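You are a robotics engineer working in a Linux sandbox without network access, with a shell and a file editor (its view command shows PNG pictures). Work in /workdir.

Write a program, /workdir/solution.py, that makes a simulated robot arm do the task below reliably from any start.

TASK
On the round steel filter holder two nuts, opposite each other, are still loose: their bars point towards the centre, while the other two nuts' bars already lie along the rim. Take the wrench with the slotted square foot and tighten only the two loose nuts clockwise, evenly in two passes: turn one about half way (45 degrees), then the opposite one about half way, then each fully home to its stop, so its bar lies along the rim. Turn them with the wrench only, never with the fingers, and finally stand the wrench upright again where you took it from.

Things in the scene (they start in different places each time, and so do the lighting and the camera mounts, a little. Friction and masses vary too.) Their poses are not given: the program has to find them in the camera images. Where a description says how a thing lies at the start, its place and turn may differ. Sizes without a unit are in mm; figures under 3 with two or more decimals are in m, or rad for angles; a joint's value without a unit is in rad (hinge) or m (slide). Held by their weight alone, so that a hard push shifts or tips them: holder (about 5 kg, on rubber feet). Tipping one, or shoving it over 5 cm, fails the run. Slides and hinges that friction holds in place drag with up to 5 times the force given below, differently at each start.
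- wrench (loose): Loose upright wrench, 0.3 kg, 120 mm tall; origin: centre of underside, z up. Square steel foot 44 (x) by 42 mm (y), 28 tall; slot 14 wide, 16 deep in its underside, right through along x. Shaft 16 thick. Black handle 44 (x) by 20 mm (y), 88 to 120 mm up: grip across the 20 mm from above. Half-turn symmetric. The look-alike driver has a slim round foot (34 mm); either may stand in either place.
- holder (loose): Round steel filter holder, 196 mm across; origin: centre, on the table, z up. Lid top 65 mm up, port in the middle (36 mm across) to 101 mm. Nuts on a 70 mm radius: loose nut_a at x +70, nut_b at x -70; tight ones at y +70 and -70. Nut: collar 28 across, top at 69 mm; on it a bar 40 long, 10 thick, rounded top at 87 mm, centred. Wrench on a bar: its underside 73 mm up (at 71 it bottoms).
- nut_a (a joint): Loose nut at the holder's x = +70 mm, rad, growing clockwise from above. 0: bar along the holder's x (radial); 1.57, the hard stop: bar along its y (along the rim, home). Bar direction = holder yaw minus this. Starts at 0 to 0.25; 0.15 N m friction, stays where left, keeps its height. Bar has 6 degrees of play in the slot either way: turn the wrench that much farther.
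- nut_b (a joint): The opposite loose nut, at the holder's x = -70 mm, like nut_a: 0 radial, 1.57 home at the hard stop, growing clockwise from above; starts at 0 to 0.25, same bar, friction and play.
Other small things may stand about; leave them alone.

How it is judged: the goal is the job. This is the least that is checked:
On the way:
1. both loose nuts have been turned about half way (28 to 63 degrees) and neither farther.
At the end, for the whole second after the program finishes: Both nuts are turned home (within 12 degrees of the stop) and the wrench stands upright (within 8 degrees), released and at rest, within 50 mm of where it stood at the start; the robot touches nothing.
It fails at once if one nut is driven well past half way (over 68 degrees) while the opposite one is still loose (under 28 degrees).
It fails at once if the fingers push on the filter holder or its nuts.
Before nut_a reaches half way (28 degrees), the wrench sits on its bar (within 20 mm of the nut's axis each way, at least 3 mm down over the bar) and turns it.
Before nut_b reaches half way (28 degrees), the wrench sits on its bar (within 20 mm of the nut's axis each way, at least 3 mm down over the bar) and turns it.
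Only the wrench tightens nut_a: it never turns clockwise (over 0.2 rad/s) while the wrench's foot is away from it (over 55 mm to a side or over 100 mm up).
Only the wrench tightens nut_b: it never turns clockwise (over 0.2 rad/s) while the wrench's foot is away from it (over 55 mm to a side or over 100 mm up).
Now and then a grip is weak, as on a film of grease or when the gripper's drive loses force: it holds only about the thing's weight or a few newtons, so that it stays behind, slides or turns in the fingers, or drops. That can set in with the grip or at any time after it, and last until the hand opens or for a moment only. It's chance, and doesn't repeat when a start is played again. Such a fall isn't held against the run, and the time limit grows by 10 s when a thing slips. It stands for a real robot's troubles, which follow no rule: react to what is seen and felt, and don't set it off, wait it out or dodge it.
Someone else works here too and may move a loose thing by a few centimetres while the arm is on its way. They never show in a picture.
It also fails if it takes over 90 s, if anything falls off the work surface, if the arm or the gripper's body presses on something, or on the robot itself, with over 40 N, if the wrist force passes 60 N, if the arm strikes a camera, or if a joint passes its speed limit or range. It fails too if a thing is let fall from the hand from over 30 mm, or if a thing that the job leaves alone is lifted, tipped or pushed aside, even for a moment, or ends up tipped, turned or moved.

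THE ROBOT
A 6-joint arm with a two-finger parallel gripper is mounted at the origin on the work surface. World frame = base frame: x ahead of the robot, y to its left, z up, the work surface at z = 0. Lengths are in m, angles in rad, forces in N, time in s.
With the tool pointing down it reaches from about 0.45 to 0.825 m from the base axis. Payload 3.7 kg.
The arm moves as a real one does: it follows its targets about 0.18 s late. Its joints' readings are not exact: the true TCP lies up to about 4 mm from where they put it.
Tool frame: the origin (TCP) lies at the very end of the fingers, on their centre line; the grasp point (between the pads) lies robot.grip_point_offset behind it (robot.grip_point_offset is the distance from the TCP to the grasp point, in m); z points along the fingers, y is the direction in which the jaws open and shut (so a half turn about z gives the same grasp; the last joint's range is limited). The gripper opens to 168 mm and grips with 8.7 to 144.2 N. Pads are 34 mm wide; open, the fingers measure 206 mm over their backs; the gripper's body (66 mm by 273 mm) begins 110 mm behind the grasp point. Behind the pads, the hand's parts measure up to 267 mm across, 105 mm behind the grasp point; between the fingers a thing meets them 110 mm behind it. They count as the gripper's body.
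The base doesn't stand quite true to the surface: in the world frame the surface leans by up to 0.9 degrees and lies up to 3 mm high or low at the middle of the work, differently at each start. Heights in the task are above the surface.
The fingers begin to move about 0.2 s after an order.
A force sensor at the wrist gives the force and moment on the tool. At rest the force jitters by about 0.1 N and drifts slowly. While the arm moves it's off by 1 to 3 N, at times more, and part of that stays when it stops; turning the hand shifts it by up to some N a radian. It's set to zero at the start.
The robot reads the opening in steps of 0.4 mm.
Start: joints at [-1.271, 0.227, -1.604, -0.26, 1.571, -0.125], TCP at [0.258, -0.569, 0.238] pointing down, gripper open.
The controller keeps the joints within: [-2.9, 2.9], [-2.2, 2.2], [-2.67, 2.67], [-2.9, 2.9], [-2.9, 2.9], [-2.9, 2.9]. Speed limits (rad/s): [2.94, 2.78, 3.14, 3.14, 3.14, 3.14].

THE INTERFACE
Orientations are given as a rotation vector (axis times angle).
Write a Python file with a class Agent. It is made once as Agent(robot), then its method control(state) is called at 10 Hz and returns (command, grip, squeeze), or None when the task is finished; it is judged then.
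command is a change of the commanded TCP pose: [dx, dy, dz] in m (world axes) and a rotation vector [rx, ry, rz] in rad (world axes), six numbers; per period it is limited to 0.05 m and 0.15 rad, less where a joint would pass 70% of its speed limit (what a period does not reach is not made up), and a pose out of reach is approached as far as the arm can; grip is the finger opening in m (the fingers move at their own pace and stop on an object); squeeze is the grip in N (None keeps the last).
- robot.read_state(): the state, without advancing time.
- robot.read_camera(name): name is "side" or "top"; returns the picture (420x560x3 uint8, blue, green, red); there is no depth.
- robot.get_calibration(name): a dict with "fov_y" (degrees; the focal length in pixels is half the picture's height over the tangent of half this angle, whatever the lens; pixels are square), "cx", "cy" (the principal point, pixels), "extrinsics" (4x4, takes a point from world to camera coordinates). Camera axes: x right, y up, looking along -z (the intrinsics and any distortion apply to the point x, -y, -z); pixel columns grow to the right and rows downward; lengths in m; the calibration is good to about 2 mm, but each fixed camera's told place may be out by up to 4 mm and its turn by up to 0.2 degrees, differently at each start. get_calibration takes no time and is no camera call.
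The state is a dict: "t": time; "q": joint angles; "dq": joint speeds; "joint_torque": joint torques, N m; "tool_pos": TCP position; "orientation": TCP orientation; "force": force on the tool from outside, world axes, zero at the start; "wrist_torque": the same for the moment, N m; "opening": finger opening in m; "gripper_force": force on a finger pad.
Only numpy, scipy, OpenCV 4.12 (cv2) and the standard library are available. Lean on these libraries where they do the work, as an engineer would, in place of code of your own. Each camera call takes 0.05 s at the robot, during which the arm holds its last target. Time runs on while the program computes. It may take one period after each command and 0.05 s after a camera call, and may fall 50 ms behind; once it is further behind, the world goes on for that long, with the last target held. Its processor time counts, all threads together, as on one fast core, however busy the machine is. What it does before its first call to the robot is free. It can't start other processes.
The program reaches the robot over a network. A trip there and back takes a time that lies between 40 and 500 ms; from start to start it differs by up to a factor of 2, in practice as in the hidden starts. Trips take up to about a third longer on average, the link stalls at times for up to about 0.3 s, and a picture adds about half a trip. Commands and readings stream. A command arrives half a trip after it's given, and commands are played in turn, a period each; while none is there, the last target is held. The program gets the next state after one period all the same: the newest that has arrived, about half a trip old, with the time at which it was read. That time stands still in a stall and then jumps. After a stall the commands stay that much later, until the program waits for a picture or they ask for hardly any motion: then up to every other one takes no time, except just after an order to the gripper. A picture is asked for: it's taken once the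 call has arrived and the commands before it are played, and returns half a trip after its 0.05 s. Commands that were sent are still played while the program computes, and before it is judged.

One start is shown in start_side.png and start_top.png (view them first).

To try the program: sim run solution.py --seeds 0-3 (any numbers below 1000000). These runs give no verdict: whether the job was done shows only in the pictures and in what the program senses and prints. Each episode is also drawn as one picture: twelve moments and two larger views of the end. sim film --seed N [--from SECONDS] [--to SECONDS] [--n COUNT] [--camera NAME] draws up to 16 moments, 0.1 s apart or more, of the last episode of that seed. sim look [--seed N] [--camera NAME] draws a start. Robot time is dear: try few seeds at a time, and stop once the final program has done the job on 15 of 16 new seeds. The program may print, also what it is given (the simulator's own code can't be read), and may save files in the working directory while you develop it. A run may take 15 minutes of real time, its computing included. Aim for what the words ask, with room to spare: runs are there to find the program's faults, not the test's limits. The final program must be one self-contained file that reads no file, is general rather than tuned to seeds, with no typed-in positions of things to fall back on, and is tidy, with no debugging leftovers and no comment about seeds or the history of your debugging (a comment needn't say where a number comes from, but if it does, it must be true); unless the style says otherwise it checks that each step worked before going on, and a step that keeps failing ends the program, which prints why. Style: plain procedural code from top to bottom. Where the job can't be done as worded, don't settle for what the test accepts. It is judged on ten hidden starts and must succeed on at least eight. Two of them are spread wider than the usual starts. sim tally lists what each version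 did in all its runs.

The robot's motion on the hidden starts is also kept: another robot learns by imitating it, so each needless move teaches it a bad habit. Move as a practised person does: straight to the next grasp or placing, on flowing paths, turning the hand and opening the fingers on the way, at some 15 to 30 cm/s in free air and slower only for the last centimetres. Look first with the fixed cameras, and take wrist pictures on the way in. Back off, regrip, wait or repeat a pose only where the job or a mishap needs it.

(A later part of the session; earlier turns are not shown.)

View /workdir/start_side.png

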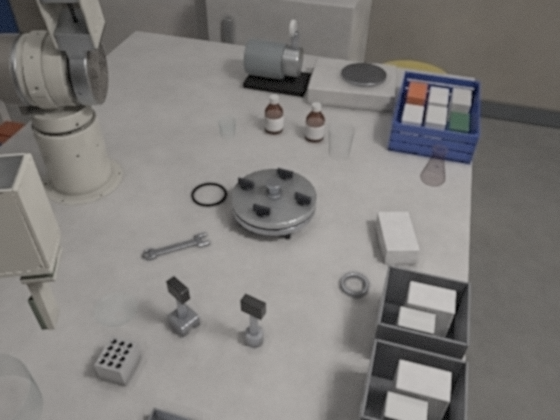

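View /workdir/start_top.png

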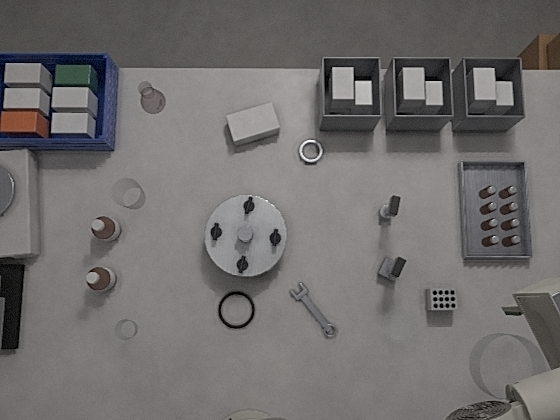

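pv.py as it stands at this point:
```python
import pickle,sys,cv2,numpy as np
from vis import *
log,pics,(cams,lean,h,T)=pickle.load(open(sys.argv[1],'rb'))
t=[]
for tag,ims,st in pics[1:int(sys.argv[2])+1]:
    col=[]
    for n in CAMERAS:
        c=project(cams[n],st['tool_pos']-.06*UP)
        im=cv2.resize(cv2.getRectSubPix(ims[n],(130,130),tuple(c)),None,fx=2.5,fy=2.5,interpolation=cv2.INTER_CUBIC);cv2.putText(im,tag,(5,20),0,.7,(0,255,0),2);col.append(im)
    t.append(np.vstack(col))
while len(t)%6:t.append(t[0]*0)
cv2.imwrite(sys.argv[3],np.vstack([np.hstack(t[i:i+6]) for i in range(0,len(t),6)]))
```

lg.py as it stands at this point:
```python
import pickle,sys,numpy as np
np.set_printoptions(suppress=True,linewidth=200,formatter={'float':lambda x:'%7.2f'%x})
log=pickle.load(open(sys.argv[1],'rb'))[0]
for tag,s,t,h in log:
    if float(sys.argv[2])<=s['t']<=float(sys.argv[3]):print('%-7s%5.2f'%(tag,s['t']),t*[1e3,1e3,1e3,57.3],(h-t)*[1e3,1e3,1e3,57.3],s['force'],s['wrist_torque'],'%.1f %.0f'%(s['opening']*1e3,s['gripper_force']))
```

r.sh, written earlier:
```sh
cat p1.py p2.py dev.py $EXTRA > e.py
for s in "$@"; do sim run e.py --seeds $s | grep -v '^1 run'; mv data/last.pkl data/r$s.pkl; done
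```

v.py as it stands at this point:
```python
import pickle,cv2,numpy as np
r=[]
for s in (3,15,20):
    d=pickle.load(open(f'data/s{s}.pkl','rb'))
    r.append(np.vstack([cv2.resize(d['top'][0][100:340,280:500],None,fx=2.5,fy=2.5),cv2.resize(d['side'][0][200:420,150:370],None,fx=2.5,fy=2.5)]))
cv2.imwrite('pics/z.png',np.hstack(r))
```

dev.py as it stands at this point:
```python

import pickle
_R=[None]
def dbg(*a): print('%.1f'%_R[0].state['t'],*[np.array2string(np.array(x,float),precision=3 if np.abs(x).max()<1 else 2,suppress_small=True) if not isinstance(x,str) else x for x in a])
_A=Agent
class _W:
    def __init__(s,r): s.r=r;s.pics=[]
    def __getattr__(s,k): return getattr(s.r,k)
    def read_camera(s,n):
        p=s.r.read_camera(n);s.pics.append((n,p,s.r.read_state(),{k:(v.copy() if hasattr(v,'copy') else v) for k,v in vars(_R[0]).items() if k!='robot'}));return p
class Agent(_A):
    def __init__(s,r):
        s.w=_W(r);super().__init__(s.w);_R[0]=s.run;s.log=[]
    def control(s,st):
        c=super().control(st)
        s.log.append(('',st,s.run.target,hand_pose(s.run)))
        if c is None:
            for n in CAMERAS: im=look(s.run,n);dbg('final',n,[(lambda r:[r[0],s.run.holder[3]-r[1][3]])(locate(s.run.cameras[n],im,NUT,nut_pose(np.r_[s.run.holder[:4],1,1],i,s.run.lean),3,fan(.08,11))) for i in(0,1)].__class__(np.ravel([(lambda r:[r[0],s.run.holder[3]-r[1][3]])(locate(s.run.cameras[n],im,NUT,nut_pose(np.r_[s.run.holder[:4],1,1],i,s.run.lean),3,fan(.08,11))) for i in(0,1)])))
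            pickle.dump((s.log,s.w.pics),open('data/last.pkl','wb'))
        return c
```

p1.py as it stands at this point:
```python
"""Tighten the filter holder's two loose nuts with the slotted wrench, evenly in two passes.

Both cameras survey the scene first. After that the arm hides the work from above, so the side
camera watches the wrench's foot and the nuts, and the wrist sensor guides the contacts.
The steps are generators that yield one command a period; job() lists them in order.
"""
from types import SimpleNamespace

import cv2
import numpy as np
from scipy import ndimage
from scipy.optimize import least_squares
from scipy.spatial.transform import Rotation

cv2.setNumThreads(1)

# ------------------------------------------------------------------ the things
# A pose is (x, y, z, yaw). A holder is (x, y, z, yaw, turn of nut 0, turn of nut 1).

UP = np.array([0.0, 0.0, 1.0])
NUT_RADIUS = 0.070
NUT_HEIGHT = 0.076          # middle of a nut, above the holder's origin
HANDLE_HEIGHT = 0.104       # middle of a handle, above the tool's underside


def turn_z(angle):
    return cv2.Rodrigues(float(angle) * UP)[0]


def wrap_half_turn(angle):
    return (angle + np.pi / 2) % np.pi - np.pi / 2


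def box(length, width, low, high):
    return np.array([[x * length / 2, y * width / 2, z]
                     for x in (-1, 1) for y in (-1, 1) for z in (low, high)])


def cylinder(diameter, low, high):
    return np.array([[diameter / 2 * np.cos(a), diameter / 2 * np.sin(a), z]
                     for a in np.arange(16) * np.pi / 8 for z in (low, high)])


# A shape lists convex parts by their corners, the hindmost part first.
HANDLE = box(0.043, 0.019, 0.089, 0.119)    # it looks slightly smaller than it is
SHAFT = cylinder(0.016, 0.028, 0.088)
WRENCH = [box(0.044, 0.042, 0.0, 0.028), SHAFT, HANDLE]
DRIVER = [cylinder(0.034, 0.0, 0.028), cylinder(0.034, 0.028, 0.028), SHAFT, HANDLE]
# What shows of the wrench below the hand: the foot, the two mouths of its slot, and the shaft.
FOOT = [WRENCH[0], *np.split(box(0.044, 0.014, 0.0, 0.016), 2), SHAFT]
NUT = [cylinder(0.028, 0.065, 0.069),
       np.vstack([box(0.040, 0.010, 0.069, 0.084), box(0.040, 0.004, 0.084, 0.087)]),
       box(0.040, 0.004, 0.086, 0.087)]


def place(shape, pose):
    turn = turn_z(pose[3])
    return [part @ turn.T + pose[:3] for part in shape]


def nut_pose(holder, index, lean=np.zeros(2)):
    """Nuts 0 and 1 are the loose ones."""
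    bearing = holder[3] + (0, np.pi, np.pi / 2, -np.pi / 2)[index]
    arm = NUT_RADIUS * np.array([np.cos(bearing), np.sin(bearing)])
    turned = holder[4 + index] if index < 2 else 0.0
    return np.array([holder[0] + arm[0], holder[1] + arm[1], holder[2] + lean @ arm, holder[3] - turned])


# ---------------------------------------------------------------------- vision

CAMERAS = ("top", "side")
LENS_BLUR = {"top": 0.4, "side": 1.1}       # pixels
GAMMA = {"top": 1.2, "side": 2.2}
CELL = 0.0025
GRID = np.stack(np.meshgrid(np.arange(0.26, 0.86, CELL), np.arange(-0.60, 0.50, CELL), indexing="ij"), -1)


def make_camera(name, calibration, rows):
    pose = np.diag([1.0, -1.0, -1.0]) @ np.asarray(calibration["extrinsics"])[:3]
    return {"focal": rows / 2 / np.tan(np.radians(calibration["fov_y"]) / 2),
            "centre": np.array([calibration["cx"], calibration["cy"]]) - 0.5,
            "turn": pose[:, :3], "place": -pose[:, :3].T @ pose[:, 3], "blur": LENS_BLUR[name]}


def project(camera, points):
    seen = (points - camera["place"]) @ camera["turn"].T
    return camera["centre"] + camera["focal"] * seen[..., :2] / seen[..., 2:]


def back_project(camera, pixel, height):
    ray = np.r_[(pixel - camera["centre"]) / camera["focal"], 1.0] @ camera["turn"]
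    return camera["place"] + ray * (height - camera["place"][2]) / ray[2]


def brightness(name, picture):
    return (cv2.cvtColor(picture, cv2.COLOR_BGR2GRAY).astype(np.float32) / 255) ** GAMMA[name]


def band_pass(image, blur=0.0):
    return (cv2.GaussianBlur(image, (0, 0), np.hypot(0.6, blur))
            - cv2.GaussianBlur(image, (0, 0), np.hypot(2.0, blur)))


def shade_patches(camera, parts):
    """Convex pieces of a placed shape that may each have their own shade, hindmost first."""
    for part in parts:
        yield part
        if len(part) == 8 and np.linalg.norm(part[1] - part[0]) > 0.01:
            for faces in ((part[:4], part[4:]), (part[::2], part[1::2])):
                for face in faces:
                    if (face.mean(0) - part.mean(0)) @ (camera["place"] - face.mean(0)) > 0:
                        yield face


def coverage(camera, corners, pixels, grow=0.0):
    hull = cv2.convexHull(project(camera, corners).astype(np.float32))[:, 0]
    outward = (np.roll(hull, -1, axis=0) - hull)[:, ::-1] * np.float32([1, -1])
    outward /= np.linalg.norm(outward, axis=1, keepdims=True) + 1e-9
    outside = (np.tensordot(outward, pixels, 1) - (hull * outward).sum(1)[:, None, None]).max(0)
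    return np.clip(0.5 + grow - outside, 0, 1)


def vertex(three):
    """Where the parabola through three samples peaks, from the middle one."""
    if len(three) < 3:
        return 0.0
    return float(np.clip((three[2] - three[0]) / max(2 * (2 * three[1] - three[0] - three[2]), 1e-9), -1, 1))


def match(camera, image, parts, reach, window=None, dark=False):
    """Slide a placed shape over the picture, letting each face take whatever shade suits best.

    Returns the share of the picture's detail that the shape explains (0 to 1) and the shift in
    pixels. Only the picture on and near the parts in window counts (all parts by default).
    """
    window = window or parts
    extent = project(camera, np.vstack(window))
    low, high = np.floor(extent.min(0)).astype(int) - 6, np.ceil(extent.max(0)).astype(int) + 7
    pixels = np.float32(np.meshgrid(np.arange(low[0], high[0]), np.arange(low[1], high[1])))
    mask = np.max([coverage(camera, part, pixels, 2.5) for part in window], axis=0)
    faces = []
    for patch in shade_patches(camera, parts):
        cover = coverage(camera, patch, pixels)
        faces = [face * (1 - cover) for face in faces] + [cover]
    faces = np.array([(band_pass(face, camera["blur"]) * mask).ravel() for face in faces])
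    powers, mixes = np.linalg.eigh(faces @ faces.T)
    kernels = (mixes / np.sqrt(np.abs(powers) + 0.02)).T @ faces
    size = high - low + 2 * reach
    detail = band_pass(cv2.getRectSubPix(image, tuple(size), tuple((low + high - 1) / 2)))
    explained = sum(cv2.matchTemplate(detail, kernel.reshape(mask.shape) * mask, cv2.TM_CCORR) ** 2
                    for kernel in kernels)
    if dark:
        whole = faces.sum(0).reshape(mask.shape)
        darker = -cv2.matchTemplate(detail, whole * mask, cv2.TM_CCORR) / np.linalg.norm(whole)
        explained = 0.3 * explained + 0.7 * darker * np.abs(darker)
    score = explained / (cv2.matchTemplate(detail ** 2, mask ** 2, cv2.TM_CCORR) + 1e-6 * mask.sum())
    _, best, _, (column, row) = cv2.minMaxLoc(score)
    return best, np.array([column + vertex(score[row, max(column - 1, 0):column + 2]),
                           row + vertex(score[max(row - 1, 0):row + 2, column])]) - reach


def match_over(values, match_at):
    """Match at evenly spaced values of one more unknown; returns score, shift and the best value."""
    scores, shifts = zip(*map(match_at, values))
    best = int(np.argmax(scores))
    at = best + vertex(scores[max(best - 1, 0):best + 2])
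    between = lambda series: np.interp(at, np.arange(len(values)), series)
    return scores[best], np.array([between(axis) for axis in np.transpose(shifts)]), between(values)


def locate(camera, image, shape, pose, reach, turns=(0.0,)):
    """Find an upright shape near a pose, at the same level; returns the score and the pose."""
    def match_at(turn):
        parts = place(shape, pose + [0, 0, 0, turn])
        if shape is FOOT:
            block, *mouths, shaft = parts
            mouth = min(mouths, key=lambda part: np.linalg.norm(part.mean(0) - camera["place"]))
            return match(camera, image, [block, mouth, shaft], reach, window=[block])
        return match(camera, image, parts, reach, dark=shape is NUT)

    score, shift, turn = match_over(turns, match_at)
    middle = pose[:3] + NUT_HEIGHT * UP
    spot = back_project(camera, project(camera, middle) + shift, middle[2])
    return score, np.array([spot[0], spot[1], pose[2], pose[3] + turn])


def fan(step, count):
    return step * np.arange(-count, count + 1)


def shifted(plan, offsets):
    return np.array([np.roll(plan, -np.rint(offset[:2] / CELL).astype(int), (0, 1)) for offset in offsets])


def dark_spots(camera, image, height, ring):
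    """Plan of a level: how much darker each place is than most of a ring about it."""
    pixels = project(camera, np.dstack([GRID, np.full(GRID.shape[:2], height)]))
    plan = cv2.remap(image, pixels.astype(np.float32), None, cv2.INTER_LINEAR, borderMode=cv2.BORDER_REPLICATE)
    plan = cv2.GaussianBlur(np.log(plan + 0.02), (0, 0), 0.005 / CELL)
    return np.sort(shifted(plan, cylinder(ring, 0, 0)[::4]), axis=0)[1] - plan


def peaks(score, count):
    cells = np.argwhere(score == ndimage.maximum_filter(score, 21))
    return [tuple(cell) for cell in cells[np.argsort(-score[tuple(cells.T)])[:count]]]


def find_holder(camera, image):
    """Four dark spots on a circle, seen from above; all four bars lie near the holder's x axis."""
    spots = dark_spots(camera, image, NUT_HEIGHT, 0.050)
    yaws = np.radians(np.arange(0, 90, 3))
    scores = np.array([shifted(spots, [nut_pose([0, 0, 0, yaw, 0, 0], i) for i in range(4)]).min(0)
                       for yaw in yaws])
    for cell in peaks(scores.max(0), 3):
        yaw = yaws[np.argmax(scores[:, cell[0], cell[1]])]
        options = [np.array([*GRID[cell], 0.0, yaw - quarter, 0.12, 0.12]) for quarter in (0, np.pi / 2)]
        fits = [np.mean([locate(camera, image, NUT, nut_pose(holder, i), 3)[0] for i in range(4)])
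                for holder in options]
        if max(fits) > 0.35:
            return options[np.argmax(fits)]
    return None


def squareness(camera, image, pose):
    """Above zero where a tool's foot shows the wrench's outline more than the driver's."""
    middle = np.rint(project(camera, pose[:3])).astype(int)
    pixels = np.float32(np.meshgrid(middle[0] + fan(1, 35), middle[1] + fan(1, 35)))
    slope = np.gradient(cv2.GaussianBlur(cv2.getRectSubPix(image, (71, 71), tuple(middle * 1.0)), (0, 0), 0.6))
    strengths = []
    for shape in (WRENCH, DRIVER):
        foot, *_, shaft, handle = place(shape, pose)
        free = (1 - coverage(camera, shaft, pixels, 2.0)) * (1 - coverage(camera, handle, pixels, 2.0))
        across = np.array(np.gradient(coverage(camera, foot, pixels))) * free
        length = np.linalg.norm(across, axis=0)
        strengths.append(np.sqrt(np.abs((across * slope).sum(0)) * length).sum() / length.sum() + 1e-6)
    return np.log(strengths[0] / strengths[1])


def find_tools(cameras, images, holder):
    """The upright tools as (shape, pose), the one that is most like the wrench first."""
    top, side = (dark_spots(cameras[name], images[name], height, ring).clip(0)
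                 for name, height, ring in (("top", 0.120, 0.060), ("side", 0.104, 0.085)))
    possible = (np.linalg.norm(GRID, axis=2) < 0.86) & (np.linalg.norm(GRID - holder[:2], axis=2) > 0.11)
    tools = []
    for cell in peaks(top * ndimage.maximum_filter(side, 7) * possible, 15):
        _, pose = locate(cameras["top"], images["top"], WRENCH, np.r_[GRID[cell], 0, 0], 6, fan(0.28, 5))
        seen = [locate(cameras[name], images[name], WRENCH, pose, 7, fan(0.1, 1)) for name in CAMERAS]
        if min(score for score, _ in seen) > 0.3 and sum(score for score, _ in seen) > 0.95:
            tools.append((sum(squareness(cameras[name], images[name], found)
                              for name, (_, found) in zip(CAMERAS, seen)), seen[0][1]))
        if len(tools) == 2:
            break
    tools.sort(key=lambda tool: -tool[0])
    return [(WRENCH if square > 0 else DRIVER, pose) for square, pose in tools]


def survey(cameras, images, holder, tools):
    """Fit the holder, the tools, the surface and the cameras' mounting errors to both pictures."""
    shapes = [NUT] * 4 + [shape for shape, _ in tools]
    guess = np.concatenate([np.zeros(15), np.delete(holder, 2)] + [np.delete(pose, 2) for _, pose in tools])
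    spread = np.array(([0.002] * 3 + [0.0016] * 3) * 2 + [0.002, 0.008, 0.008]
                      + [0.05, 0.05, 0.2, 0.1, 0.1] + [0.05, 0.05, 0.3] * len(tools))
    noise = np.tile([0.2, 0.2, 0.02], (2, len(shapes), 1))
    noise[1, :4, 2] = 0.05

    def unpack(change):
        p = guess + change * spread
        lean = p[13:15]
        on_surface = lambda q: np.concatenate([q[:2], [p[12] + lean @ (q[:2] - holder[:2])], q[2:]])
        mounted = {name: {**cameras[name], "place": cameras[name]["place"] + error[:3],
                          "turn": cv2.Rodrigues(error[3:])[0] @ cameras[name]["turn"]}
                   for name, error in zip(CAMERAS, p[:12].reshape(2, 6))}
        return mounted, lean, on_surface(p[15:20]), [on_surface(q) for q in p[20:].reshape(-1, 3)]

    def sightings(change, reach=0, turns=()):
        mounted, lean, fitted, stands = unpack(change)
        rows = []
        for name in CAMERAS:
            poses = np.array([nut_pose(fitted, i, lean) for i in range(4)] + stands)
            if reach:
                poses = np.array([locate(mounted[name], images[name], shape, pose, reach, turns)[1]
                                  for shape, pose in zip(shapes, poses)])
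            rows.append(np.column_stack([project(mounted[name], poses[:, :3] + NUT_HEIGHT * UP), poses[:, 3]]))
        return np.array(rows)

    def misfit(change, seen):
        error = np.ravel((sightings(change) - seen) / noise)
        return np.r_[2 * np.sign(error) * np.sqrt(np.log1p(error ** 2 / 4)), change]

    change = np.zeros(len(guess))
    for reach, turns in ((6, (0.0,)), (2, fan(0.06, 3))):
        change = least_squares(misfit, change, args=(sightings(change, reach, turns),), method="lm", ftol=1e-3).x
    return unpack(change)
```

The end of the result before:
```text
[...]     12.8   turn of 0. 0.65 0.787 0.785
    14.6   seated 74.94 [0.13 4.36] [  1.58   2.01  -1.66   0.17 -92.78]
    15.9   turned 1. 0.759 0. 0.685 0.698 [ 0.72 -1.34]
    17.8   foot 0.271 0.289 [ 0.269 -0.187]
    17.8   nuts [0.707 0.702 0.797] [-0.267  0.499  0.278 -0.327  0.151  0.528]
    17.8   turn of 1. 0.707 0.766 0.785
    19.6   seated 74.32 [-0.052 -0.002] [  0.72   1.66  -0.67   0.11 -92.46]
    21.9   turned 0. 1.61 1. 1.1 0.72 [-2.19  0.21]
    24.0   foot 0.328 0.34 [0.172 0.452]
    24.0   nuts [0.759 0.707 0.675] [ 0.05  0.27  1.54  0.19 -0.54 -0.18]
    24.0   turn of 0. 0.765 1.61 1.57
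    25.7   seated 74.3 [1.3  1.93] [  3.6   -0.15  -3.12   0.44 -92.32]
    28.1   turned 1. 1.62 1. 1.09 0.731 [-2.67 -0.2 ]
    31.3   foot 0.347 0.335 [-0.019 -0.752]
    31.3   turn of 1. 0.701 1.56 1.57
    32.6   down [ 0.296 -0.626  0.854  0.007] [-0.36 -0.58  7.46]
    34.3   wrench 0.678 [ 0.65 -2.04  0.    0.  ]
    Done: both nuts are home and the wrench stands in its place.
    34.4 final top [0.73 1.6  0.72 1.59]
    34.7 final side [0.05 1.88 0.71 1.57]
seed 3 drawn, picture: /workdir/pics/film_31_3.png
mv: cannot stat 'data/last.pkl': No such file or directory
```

```bash
cd /workdir; sim film --seed 1 --from 7.6 --to 11.2 --n 9 --camera side
cat > pv.py <<'E'
import pickle,sys,cv2,numpy as np
exec(open('p1.py').read()+open('p2.py').read())
t=[]
for sd in sys.argv[1:]:
  log,pics=pickle.load(open(f'data/r{sd}.pkl','rb'))
  for n,im,st,r in pics[2:]:
    if n!='side':continue
    run=SimpleNamespace(**r);run.state=st;cam=run.cameras[n]
    p=foot_pose(run) if run.holding else run.wrench
    c=np.rint(project(cam,p[:3]+.03*UP));k=4
    im=cv2.resize(cv2.getRectSubPix(im,(81,91),tuple(c)),None,fx=k,fy=k,interpolation=cv2.INTER_CUBIC);cv2.putText(im,'%s %.1f'%(sd,st['t']),(5,20),0,.7,(0,255,0),2)
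    for q in project(cam,place(WRENCH,p)[0]):cv2.circle(im,tuple(np.rint((q-c+[40.5,45.5])*k).astype(int)),2,(0,0,255),-1)
    t.append(im)
while len(t)%6:t.append(t[0]*0)
cv2.imwrite('pics/z.png',np.vstack([np.hstack(t[i:i+6]) for i in range(0,len(t),6)]))
E
python3 - <<'E'
s=open('dev.py').read()
s=s.replace("        if c is None:\n","        if len(s.w.pics)>s.n: pickle.dump(('p',s.w.pics[s.n:]),s.f);s.n=len(s.w.pics)\n        pickle.dump(('l',s.log[-1:]),s.f);s.f.flush()\n        if c is None:\n").replace("s.log=[]","s.log=[];s.n=0;s.f=open('data/last.pkl','wb')").replace("pickle.dump((s.log,s.w.pics),open('data/last.pkl','wb'))","pickle.dump(('p',s.w.pics[s.n:]),s.f);s.f.flush()")
open('dev.py','w').write(s)
E
cat > conv.py <<'E'
import pickle,sys
f=open('data/last.pkl','rb');d={'l':[],'p':[]}
try:
    while 1:k,v=pickle.load(f);d[k]+=v
except EOFError:pass
pickle.dump((d['l'],d['p']),open(f'data/r{sys.argv[1]}.pkl','wb'))
E
sed -i 's/mv data.*pkl;/python3 conv.py $s;/' r.sh; bash r.sh 1 | head -3; python3 pv.py 1 3;python3 lg.py data/r1.pkl 3.5 12
```

View /workdir/pics/z.png

```text
picture: /workdir/pics/part_0_1.png
seed 1: stopped at 11.05 s: the force at the wrist passed 60 N (11.05 s, 0.44 s of it while the program computed)
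  peaks (forces smoothed over 0.04 s; joint_speed as a share of its limit): {'wrist_N': 60.29, 'joint_speed': 0.17}
  printed:
        3.57 [ 582.16 -359.72   92.59    3.52] [  -0.35   -0.36   24.21   -0.02] [  -0.17    1.73   -1.77] [   0.02   -0.00    0.04] 64.0 0
        3.67 [ 582.16 -359.72   91.64    3.52] [  -0.29   -0.40   15.13   -0.02] [   0.11    1.96   -1.25] [   0.01    0.02    0.03] 64.0 0
        3.77 [ 582.16 -359.72   91.62    3.52] [  -0.11   -0.43    8.36   -0.01] [   0.80    2.58   -0.79] [   0.02    0.02    0.03] 64.0 0
        3.87 [ 582.16 -359.72   91.62    3.52] [  -0.06   -0.36    4.14   -0.00] [   0.32    2.06   -0.98] [   0.01   -0.01    0.03] 64.0 0
        3.98 [ 582.16 -359.72   91.62    3.52] [   0.07   -0.43    2.00   -0.00] [   0.35    2.08   -0.52] [   0.01   -0.00    0.04] 64.0 0
        4.08 [ 582.16 -359.72   91.62    3.52] [   0.33   -0.61    1.80    0.00] [   0.53    2.23   -0.19] [   0.02   -0.00    0.04] 64.0 0
        4.16 [ 582.16 -359.72   91.62    3.52] [   0.43   -0.69    1.85    0.00] [   0.61    2.07    0.02] [   0.02   -0.01    0.03] 63.6 0
        4.28 [ 582.16 -359.72   91.62    3.52] [   0.37   -0.64    1.59    0.00] [   0.68    2.11   -0.19] [   0.01    0.01    0.05] 49.7 0
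        4.38 [ 582.16 -359.72   91.62    3.52] [   0.27   -0.56    1.28    0.00] [   0.48    2.22   -0.09] [   0.02   -0.00    0.04] 34.4 0
        4.47 [ 582.16 -359.72   91.62    3.52] [   0.22   -0.54    1.12    0.00] [   0.27    1.31    0.19] [  -0.21    0.04    0.04] 20.2 0
        4.57 [ 582.16 -359.72   92.25    3.52] [   0.24   -0.50    0.45    0.00] [   0.23    2.30    0.85] [   0.18    0.10    0.03] 19.8 80
        4.67 [ 582.16 -359.72   97.48    3.52] [   0.24   -0.51   -4.77    0.00] [   0.07    2.03    0.79] [   0.18    0.10    0.03] 19.8 80
        4.78 [ 582.16 -359.72  110.25    3.52] [   0.24   -0.50  -17.55    0.00] [   0.15    2.31    1.00] [   0.19    0.10    0.04] 19.8 80
        4.88 [ 582.16 -359.72  127.62    3.52] [  -0.03   -0.30  -34.91    0.00] [   1.97    1.08    1.10] [  -0.13   -0.35    0.02] 19.8 80
        4.97 [ 582.16 -359.72  145.62    3.52] [  -1.74    1.05  -51.28    0.00] [  -0.09    1.81   -6.20] [   0.08    0.11    0.03] 19.8 80
        5.07 [ 582.16 -359.72  163.62    3.52] [  -1.60    0.94  -60.34    0.00] [  -0.22    1.70   -5.90] [   0.04    0.04    0.03] 19.8 80
        5.17 [ 582.16 -359.72  181.62    3.52] [  -0.45    0.03  -60.58    0.00] [   0.45    0.94   -4.03] [  -0.01   -0.02    0.03] 19.8 80
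        5.27 [ 582.16 -359.72  199.62    3.52] [   0.05   -0.36  -62.06    0.00] [   1.12    2.10   -4.98] [   0.02    0.01    0.05] 19.8 80
        5.38 [ 582.04 -358.84  217.03    3.60] [   0.36   -1.40  -59.92   -0.08] [   0.25    1.60   -5.19] [   0.02    0.01    0.04] 19.8 80
        5.47 [ 581.07 -351.37  230.00    4.29] [   1.37   -8.89  -54.95   -0.77] [   0.64    1.83   -4.02] [   0.02    0.02    0.04] 19.8 80
        5.58 [ 578.63 -332.69  235.44    6.02] [   3.80  -27.52  -42.49   -2.50] [   1.84    1.93   -3.69] [  -0.00    0.02    0.03] 19.8 80
        5.67 [ 575.28 -306.98  236.16    8.40] [   7.05  -52.34  -27.46   -4.77] [   1.24    0.11   -3.24] [  -0.14   -0.01    0.03] 19.8 80
        5.78 [ 571.78 -280.21  236.16   10.88] [   9.65  -73.18  -12.56   -6.67] [   0.05    0.58   -3.57] [  -0.29    0.10    0.03] 19.8 80
        5.87 [ 568.29 -253.43  236.16   13.35] [  11.83  -87.47   -4.26   -7.97] [   1.38   -0.40   -2.06] [  -0.33   -0.04    0.04] 19.8 80
        5.97 [ 564.80 -226.66  236.16   15.83] [  12.37  -92.57   -0.43   -8.49] [  -1.21    0.54   -4.13] [  -0.11    0.05    0.03] 19.8 80
        6.07 [ 561.30 -199.89  236.16   18.31] [  12.65  -93.80    1.14   -8.65] [   1.50    0.44   -1.66] [  -0.01    0.01    0.03] 19.8 80
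        6.17 [ 557.81 -173.11  236.16   20.78] [  12.65  -91.85    2.01   -8.48] [   0.25    2.08   -3.28] [   0.02    0.03    0.04] 19.8 80
        6.27 [ 554.31 -146.34  236.16   23.26] [  13.02  -94.12    2.23   -8.70] [   0.45    2.20   -2.45] [   0.04    0.02    0.03] 19.8 80
        6.38 [ 550.82 -119.57  236.16   25.74] [  12.73  -91.90    2.26   -8.50] [  -0.86    3.14   -4.14] [   0.02    0.04    0.03] 19.8 80
        6.47 [ 547.33  -92.80  236.16   28.21] [  12.74  -91.91    2.25   -8.50] [   1.36    1.78   -5.08] [   0.03    0.02    0.03] 19.8 80
        6.58 [ 543.83  -66.02  236.16   30.69] [  12.74  -91.92    2.25   -8.50] [  -0.85    2.94   -2.83] [   0.04    0.03    0.03] 19.8 80
        6.67 [ 540.36  -39.39  236.06   33.15] [  13.02  -94.03    2.34   -8.69] [  -0.36    1.30   -2.83] [   0.03    0.02    0.04] 19.8 80
        6.77 [ 537.33  -16.18  233.40   35.30] [  12.55  -90.48    4.99   -8.36] [   0.09    1.97   -3.15] [   0.02    0.04    0.04] 19.8 80
        6.87 [ 535.61   -2.99  224.23   36.52] [  10.79  -76.92   14.16   -7.04] [   1.42    3.55   -3.92] [   0.03    0.05    0.05] 19.8 80
        6.97 [ 535.17    0.34  212.33   36.83] [   7.89  -53.88   25.89   -4.89] [  -1.55    3.99   -2.33] [   0.10    0.04    0.04] 19.8 80
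        7.07 [ 535.16    0.45  204.28   36.84] [   5.12  -30.10   32.28   -2.66] [   0.43    3.48   -2.32] [   0.30    0.06    0.03] 19.8 80
        7.17 [ 535.16    0.45  200.13   36.84] [   2.96  -11.67   29.89   -0.94] [  -1.15    5.94   -3.08] [   0.44    0.09    0.04] 19.8 80
        7.28 [ 535.16    0.45  198.29   36.84] [   1.33   -3.91   21.37   -0.26] [   0.25    3.31   -4.04] [   0.29    0.07    0.03] 19.8 80
        7.37 [ 535.16    0.45  197.98   36.84] [   0.11   -2.04   11.95   -0.12] [  -0.73    2.76   -4.01] [   0.10    0.07    0.03] 19.8 80
        7.47 [ 535.16    0.45  197.98   36.84] [  -0.34   -1.87    5.09   -0.14] [   0.26    2.35   -4.23] [   0.03    0.05    0.05] 19.8 80
        7.58 [ 535.20    0.36  197.71   36.84] [   0.33   -1.01    1.91   -0.07] [  -0.03    2.58   -3.96] [   0.00    0.02    0.05] 19.8 80
        7.83 [ 535.51   -0.39  195.54   36.84] [   0.04    0.09    3.96   -0.03] [   0.18    2.77   -3.28] [   0.05    0.03    0.03] 19.8 80
        7.93 [ 536.26   -2.20  190.36   36.84] [  -0.74    2.01    8.96   -0.01] [   0.39    2.53   -3.26] [   0.03    0.04    0.04] 19.8 80
        8.03 [ 537.07   -4.14  184.79   36.84] [  -1.40    3.92   13.96   -0.01] [   0.15    2.70   -2.95] [   0.03    0.04    0.04] 19.8 80
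        8.12 [ 537.47   -5.09  182.03   36.84] [  -1.37    4.69   14.97   -0.00] [   0.60    3.10   -2.69] [   0.09    0.04    0.05] 19.8 80
        8.22 [ 537.53   -5.26  181.56   36.84] [  -0.96    3.62   11.22    0.04] [  -0.16    3.40   -3.51] [   0.07    0.04    0.05] 19.8 80
        8.32 [ 537.54   -5.26  181.56   36.84] [  -0.81    1.77    5.76    0.01] [  -0.14    2.95   -4.13] [   0.01    0.02    0.03] 19.8 80
        8.43 [ 537.53   -5.27  179.76   36.84] [  -0.72    0.36    3.74   -0.02] [  -0.01    2.49   -4.61] [  -0.02    0.05    0.05] 19.8 80
        8.53 [ 537.53   -5.27  177.96   36.84] [  -0.24   -0.27    4.52   -0.02] [  -0.20    2.74   -3.82] [   0.02    0.03    0.05] 19.8 80
        8.63 [ 537.53   -5.28  176.16   36.84] [   0.30   -0.42    6.50   -0.01] [  -0.14    3.08   -3.01] [   0.03    0.02    0.03] 19.8 80
        8.72 [ 537.53   -5.28  174.36   36.84] [   0.46   -0.45    7.47    0.00] [   0.10    2.84   -3.47] [   0.03    0.02    0.04] 19.8 80
        8.83 [ 537.45   -5.25  176.94   36.84] [   0.38   -0.45    2.80    0.01] [  -1.41    2.84    2.92] [   0.19    0.43    0.04] 19.8 80
        8.93 [ 536.94   -4.98  176.56   36.84] [   2.12   -0.63    2.80    0.01] [  -6.65    6.01   18.41] [   1.34    2.49    0.05] 19.8 80
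        9.03 [ 536.49   -4.72  176.61   36.84] [   3.36   -0.88    2.80    0.01] [  -5.21    5.67   22.28] [   1.31    2.26    0.05] 19.8 80
        9.12 [ 536.08   -4.47  176.67   36.84] [   3.77   -1.13    2.80    0.01] [  -5.03    5.87   19.50] [   1.28    1.99    0.05] 19.8 80
        9.22 [ 535.86   -4.23  176.77   36.84] [   3.78   -1.34    2.80    0.01] [  -2.22    5.73   15.16] [   1.21    1.12    0.04] 19.8 80
        9.32 [ 535.86   -4.02  176.84   36.84] [   3.45   -1.48    2.80    0.01] [   0.21    5.48   12.63] [   1.02   -0.00    0.04] 19.8 80
        9.43 [ 535.86   -4.02  177.30   36.84] [   3.05   -1.43    2.38    0.01] [   1.32    4.58   10.33] [   0.73   -0.36    0.03] 19.8 80
        9.53 [ 535.88   -4.04  181.05   36.84] [   2.70   -1.35   -1.41    0.01] [   0.93    4.35    9.97] [   0.73   -0.23    0.04] 19.8 80
        9.62 [ 536.24   -4.44  189.10   36.84] [   2.04   -0.81   -9.53    0.01] [   0.53    4.45    9.70] [   0.74   -0.02    0.03] 19.8 80
        9.73 [ 537.03   -5.29  196.04   36.84] [   0.22    0.41  -16.88    0.01] [  -0.17    5.89    5.55] [   1.22    0.36    0.04] 19.8 80
        9.83 [ 537.61   -5.92  198.30   36.84] [  -2.76    1.09  -18.94    0.01] [  -0.40    2.36   -5.58] [   0.01    0.17    0.04] 19.8 80
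        9.92 [ 537.71   -6.02  198.43   36.84] [  -2.68    0.97  -14.37    0.00] [  -0.46    2.95   -5.02] [   0.05    0.09    0.05] 19.8 80
       10.03 [ 537.80   -5.97  198.17   36.84] [   0.28   -0.13    0.78    0.01] [   0.62    2.74   -2.58] [   0.05   -0.00    0.05] 19.8 80
       10.30 [ 538.55   -5.60  196.00   36.84] [  -0.87   -0.74    2.94   -0.00] [   0.50    2.45   -3.95] [   0.02    0.05    0.05] 19.8 80
       10.38 [ 540.39   -4.68  190.71   36.84] [  -2.70   -1.76    8.35   -0.00] [   0.44    2.55   -3.75] [   0.03    0.04    0.04] 19.8 80
       10.50 [ 542.89   -3.43  183.52   36.84] [  -5.11   -3.03   15.41   -0.00] [   0.04    2.91   -3.82] [   0.05    0.13    0.04] 19.8 80
       10.60 [ 545.47   -2.14  176.10   36.84] [  -6.00   -4.55   22.09    0.00] [   1.10    2.58   -2.92] [  -0.00    0.03    0.04] 19.8 80
       10.70 [ 547.71   -1.02  169.63   36.84] [  -6.48   -5.19   24.35   -0.03] [  -0.09    2.25   -2.35] [  -0.01    0.04    0.04] 19.8 80
       10.80 [ 548.99   -0.38  165.95   36.84] [  -6.21   -4.44   20.72   -0.02] [  -0.56    3.48   -3.77] [   0.02    0.04    0.03] 19.8 80
       10.88 [ 549.31   -0.22  165.02   36.84] [  -4.96   -3.30   15.10   -0.00] [   0.06    2.46   -4.22] [   0.03    0.03    0.03] 19.8 80
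       10.99 [ 551.30   -2.92  181.57   36.87] [   0.00    0.00   -3.00    0.00] [  -7.73    2.75   56.73] [   0.24    3.69    0.06] 19.8 80
```

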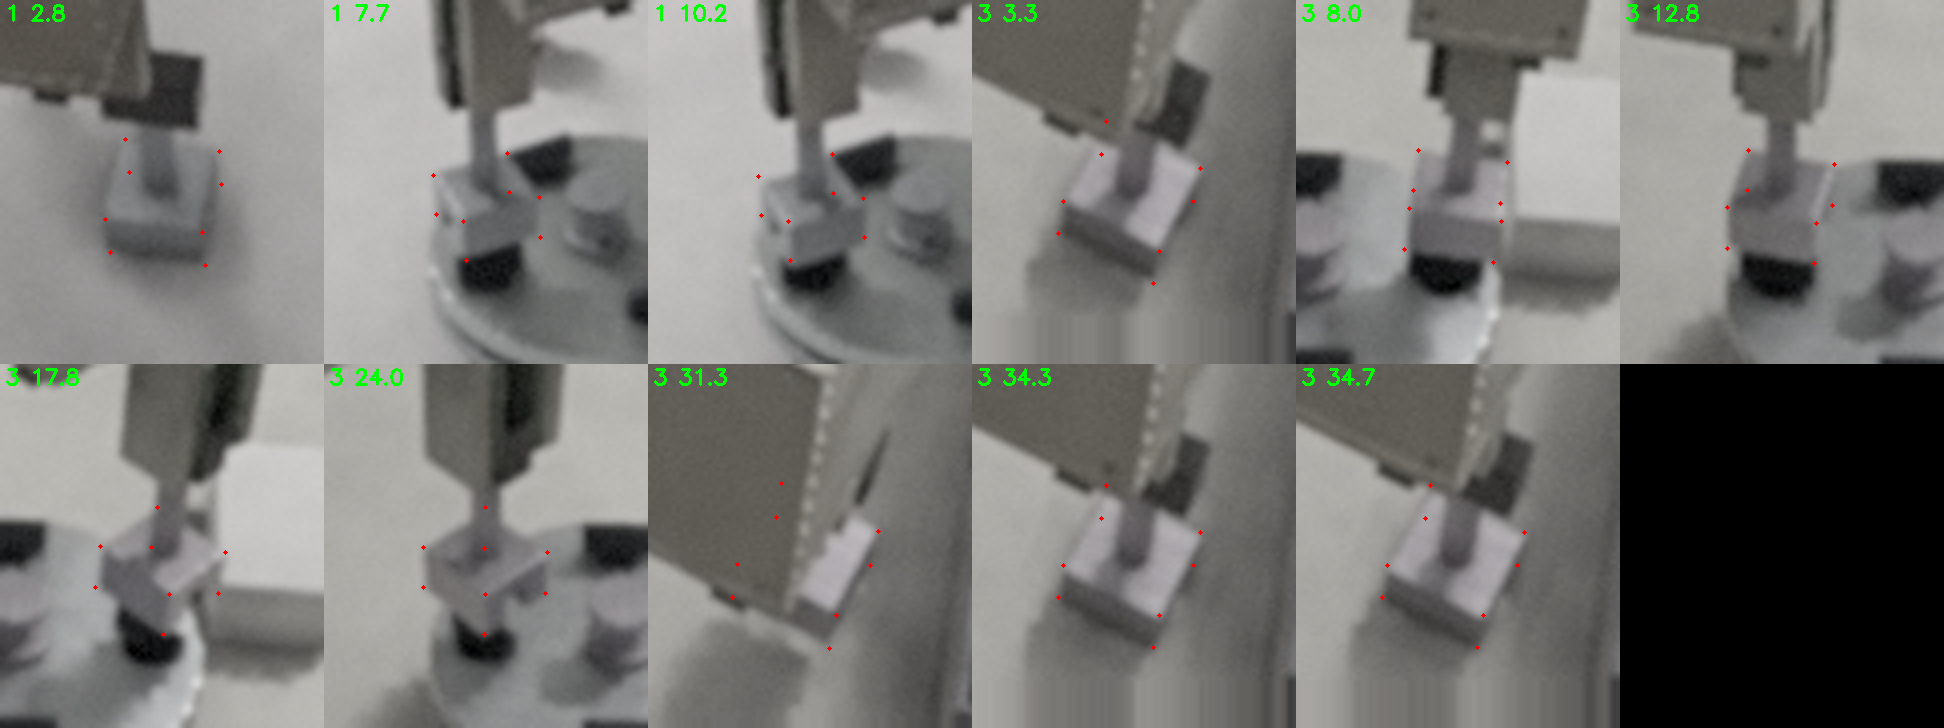

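```bash
cd /workdir; python3 - <<'E'
s=open('p1.py').read()
s=s.replace('''    faces = []
    for patch in shade_patches(camera, parts):
        cover = coverage(camera, patch, pixels)
        faces = [face * (1 - cover) for face in faces] + [cover]
    faces = np.array([(band_pass(face, camera["blur"]) * mask).ravel() for face in faces])''','''    faces = np.array([(band_pass(face, camera["blur"]) * mask).ravel() for face in draw(camera, parts, pixels)])''')
s=s.replace('''    extent = project(camera, np.vstack(window))
    low, high = np.floor(extent.min(0)).astype(int) - 6, np.ceil(extent.max(0)).astype(int) + 7
    pixels = np.float32(np.meshgrid(np.arange(low[0], high[0]), np.arange(low[1], high[1])))
''','''    pixels = pixels_about(camera, window, 6)
''')
s=s.replace('''    size = high - low + 2 * reach
    detail = band_pass(cv2.getRectSubPix(image, tuple(size), tuple((low + high - 1) / 2)))
''','''    detail = band_pass(crop(image, pixels_about(camera, window, 6 + reach)))
''')
a=s.index("    score = explained / (");b=s.index("def match_over")
s=s[:a]+'''    best, shift = summit(explained / (cv2.matchTemplate(detail ** 2, mask ** 2, cv2.TM_CCORR) + 1e-6 * mask.sum()))
    return best, shift - reach


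def match_between(camera, image, parts, behind, in_front, columns, rows):
    """Like match, for a shape's first part, seen between known things that stay where they are.

    behind lists groups of parts of one shade each; columns and rows are the shifts to try.
    """
    margin = int(np.abs(np.r_[columns, rows]).max())
    near, wide = pixels_about(camera, parts[:1], 6), pixels_about(camera, parts[:1], 6 + margin)
    faces = draw(camera, parts, near)
    uncovered = 1 - np.sum(faces, axis=0)[..., None]
    faces = np.dstack([band_pass(face, camera["blur"]) for face in faces])
    backdrop = np.dstack([np.max([coverage(camera, part, wide) for part in group], axis=0) for group in behind])
    in_view = 1 - np.max([coverage(camera, part, wide, 4.0) for part in in_front], axis=0)
    window = coverage(camera, parts[0], near, 4.0)
    detail = band_pass(crop(image, wide))
    scores = np.zeros((len(rows), len(columns)))
    for i, j in np.ndindex(scores.shape):
        cut = np.s_[margin + rows[i]:margin + rows[i] + window.shape[0],
                    margin + columns[j]:margin + columns[j] + window.shape[1]]
        weight = (window * in_view[cut]).ravel()
        shades = np.dstack([faces, band_pass(backdrop[cut] * uncovered, camera["blur"])])
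        shades, seen = shades.reshape(len(weight), -1).T * weight, detail[cut].ravel() * weight
        misfit = seen - np.linalg.solve(shades @ shades.T + 0.02 * np.eye(len(shades)), shades @ seen) @ shades
        if weight.sum() > 0.5 * window.sum():
            scores[i, j] = 1 - (np.abs(misfit).sum() / (np.abs(seen).sum() + 1e-6)) ** 2
    best, shift = summit(scores)
    return best, shift + (columns[0], rows[0])


'''+s[b:]
s=s.replace('''def vertex(''','''def pixels_about(camera, parts, margin):
    extent = project(camera, np.vstack(parts))
    low, high = np.floor(extent.min(0)) - margin, np.ceil(extent.max(0)) + margin + 1
    return np.float32(np.meshgrid(np.arange(low[0], high[0]), np.arange(low[1], high[1])))


def crop(image, pixels):
    return cv2.remap(image, pixels[0], pixels[1], cv2.INTER_LINEAR, borderMode=cv2.BORDER_REPLICATE)


def draw(camera, parts, pixels):
    """For each face of a placed shape, the share of each pixel that it fills."""
    faces = []
    for patch in shade_patches(camera, parts):
        cover = coverage(camera, patch, pixels)
        faces = [face * (1 - cover) for face in faces] + [cover]
    return faces


def foot_parts(camera, pose):
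    block, *mouths, shaft = place(FOOT, pose)
    return [block, min(mouths, key=lambda part: np.linalg.norm(part.mean(0) - camera["place"])), shaft]


def vertex(''')
s=s.replace('''def match(camera''','''def summit(score):
    _, best, _, (column, row) = cv2.minMaxLoc(score)
    return best, np.array([column + vertex(score[row, max(column - 1, 0):column + 2]),
                           row + vertex(score[max(row - 1, 0):row + 2, column])])


def match(camera''')
a=s.index("        parts = place(shape, pose + [0, 0, 0, turn])");b=s.index("\n    score, shift, turn = match_over")
s=s[:a]+'''        turned = pose + [0, 0, 0, turn]
        if shape is FOOT:
            parts = foot_parts(camera, turned)
            return match(camera, image, parts, reach, window=parts[:1])
        return match(camera, image, place(shape, turned), reach, dark=shape is NUT)
'''+s[b:]
s=s.replace('''

def place(''','''LID = cylinder(0.196, 0.065, 0.065, 32)
PORT = cylinder(0.036, 0.065, 0.101)
# The gripper's body and its fingers, shut on the handle, about the fingertips.
HAND = [box(0.070, 0.280, 0.115, 0.200), box(0.036, 0.054, 0.0, 0.115)]


def place(''',1).replace("def cylinder(diameter, low, high):","def cylinder(diameter, low, high, sides=16):").replace("np.arange(16) * np.pi / 8","np.arange(sides) * 2 * np.pi / sides")
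open('p1.py','w').write(s)
E
cat > t6.py <<'E'
import pickle,sys,time
exec(open('p1.py').read()+open('p2.py').read())
np.set_printoptions(suppress=True,linewidth=200,formatter={'float':lambda x:'%5.2f'%x})
for sd in sys.argv[1:]:
  log,pics=pickle.load(open(f'data/r{sd}.pkl','rb'))
  for n,im,st,r in pics[2:]:
    run=SimpleNamespace(**r);run.state=st;c=run.cameras[n]
    if not run.holding:continue
    p=foot_pose(run);im=brightness(n,im);o=[]
    lid,port=place([LID,PORT],run.holder)
    nuts=[q for i in range(4) for q in place(NUT[:2],nut_pose(run.holder,i,run.lean))]
    for bh,g in (([nuts,[lid],[port]],1),([nuts,[lid],[port],[port[1::2]]],1),([nuts,[lid],[port],[port[1::2]]],.7)):
        t=time.process_time();s,sh=match_between(c,im**g,foot_parts(c,p),bh,place(HAND,hand_pose(run)),fan(1,5),np.arange(-4,10));o+=[s,*sh]
    print(sd,'%5.1f'%st['t'],*np.reshape(o,(-1,3)),'%.3f'%(time.process_time()-t))
E
OMP_NUM_THREADS=1 python3 t6.py 0 1 3
```

```text
0   7.2 [ 0.72  1.35 -1.55] [ 0.72  1.34 -1.55] [ 0.74  1.27 -1.58] 0.053
0  12.2 [ 0.84  0.04 -0.41] [ 0.84  0.04 -0.41] [ 0.83  0.03 -0.37] 0.037
0  17.1 [ 0.69 -0.24  0.23] [ 0.69 -0.23  0.25] [ 0.71 -0.21  0.25] 0.026
0  23.4 [ 0.86 -0.20 -0.12] [ 0.86 -0.20 -0.12] [ 0.85 -0.19 -0.12] 0.026
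0  31.0 [ 0.77 -1.86 -0.30] [ 0.77 -1.86 -0.30] [ 0.80 -1.82 -0.21] 0.030
1   7.7 [ 0.78 -0.13 -0.37] [ 0.78 -0.13 -0.37] [ 0.80 -0.07 -0.36] 0.029
1  10.2 [ 0.76  0.57  1.87] [ 0.76  0.57  1.87] [ 0.79  0.66  1.94] 0.027
3   8.0 [ 0.66  0.19  0.34] [ 0.66  0.19  0.34] [ 0.68  0.16  0.42] 0.024
3  12.8 [ 0.82 -0.10  0.03] [ 0.82 -0.10  0.03] [ 0.79 -0.11  0.15] 0.031
3  17.8 [ 0.55  0.39  0.11] [ 0.55  0.39  0.11] [ 0.58  0.43  0.14] 0.034
3  24.0 [ 0.83  0.09  0.77] [ 0.83  0.09  0.77] [ 0.82  0.06  0.89] 0.033
3  31.3 [ 0.00 -5.00 -4.00] [ 0.00 -5.00 -4.00] [ 0.00 -5.00 -4.00] 0.038
```

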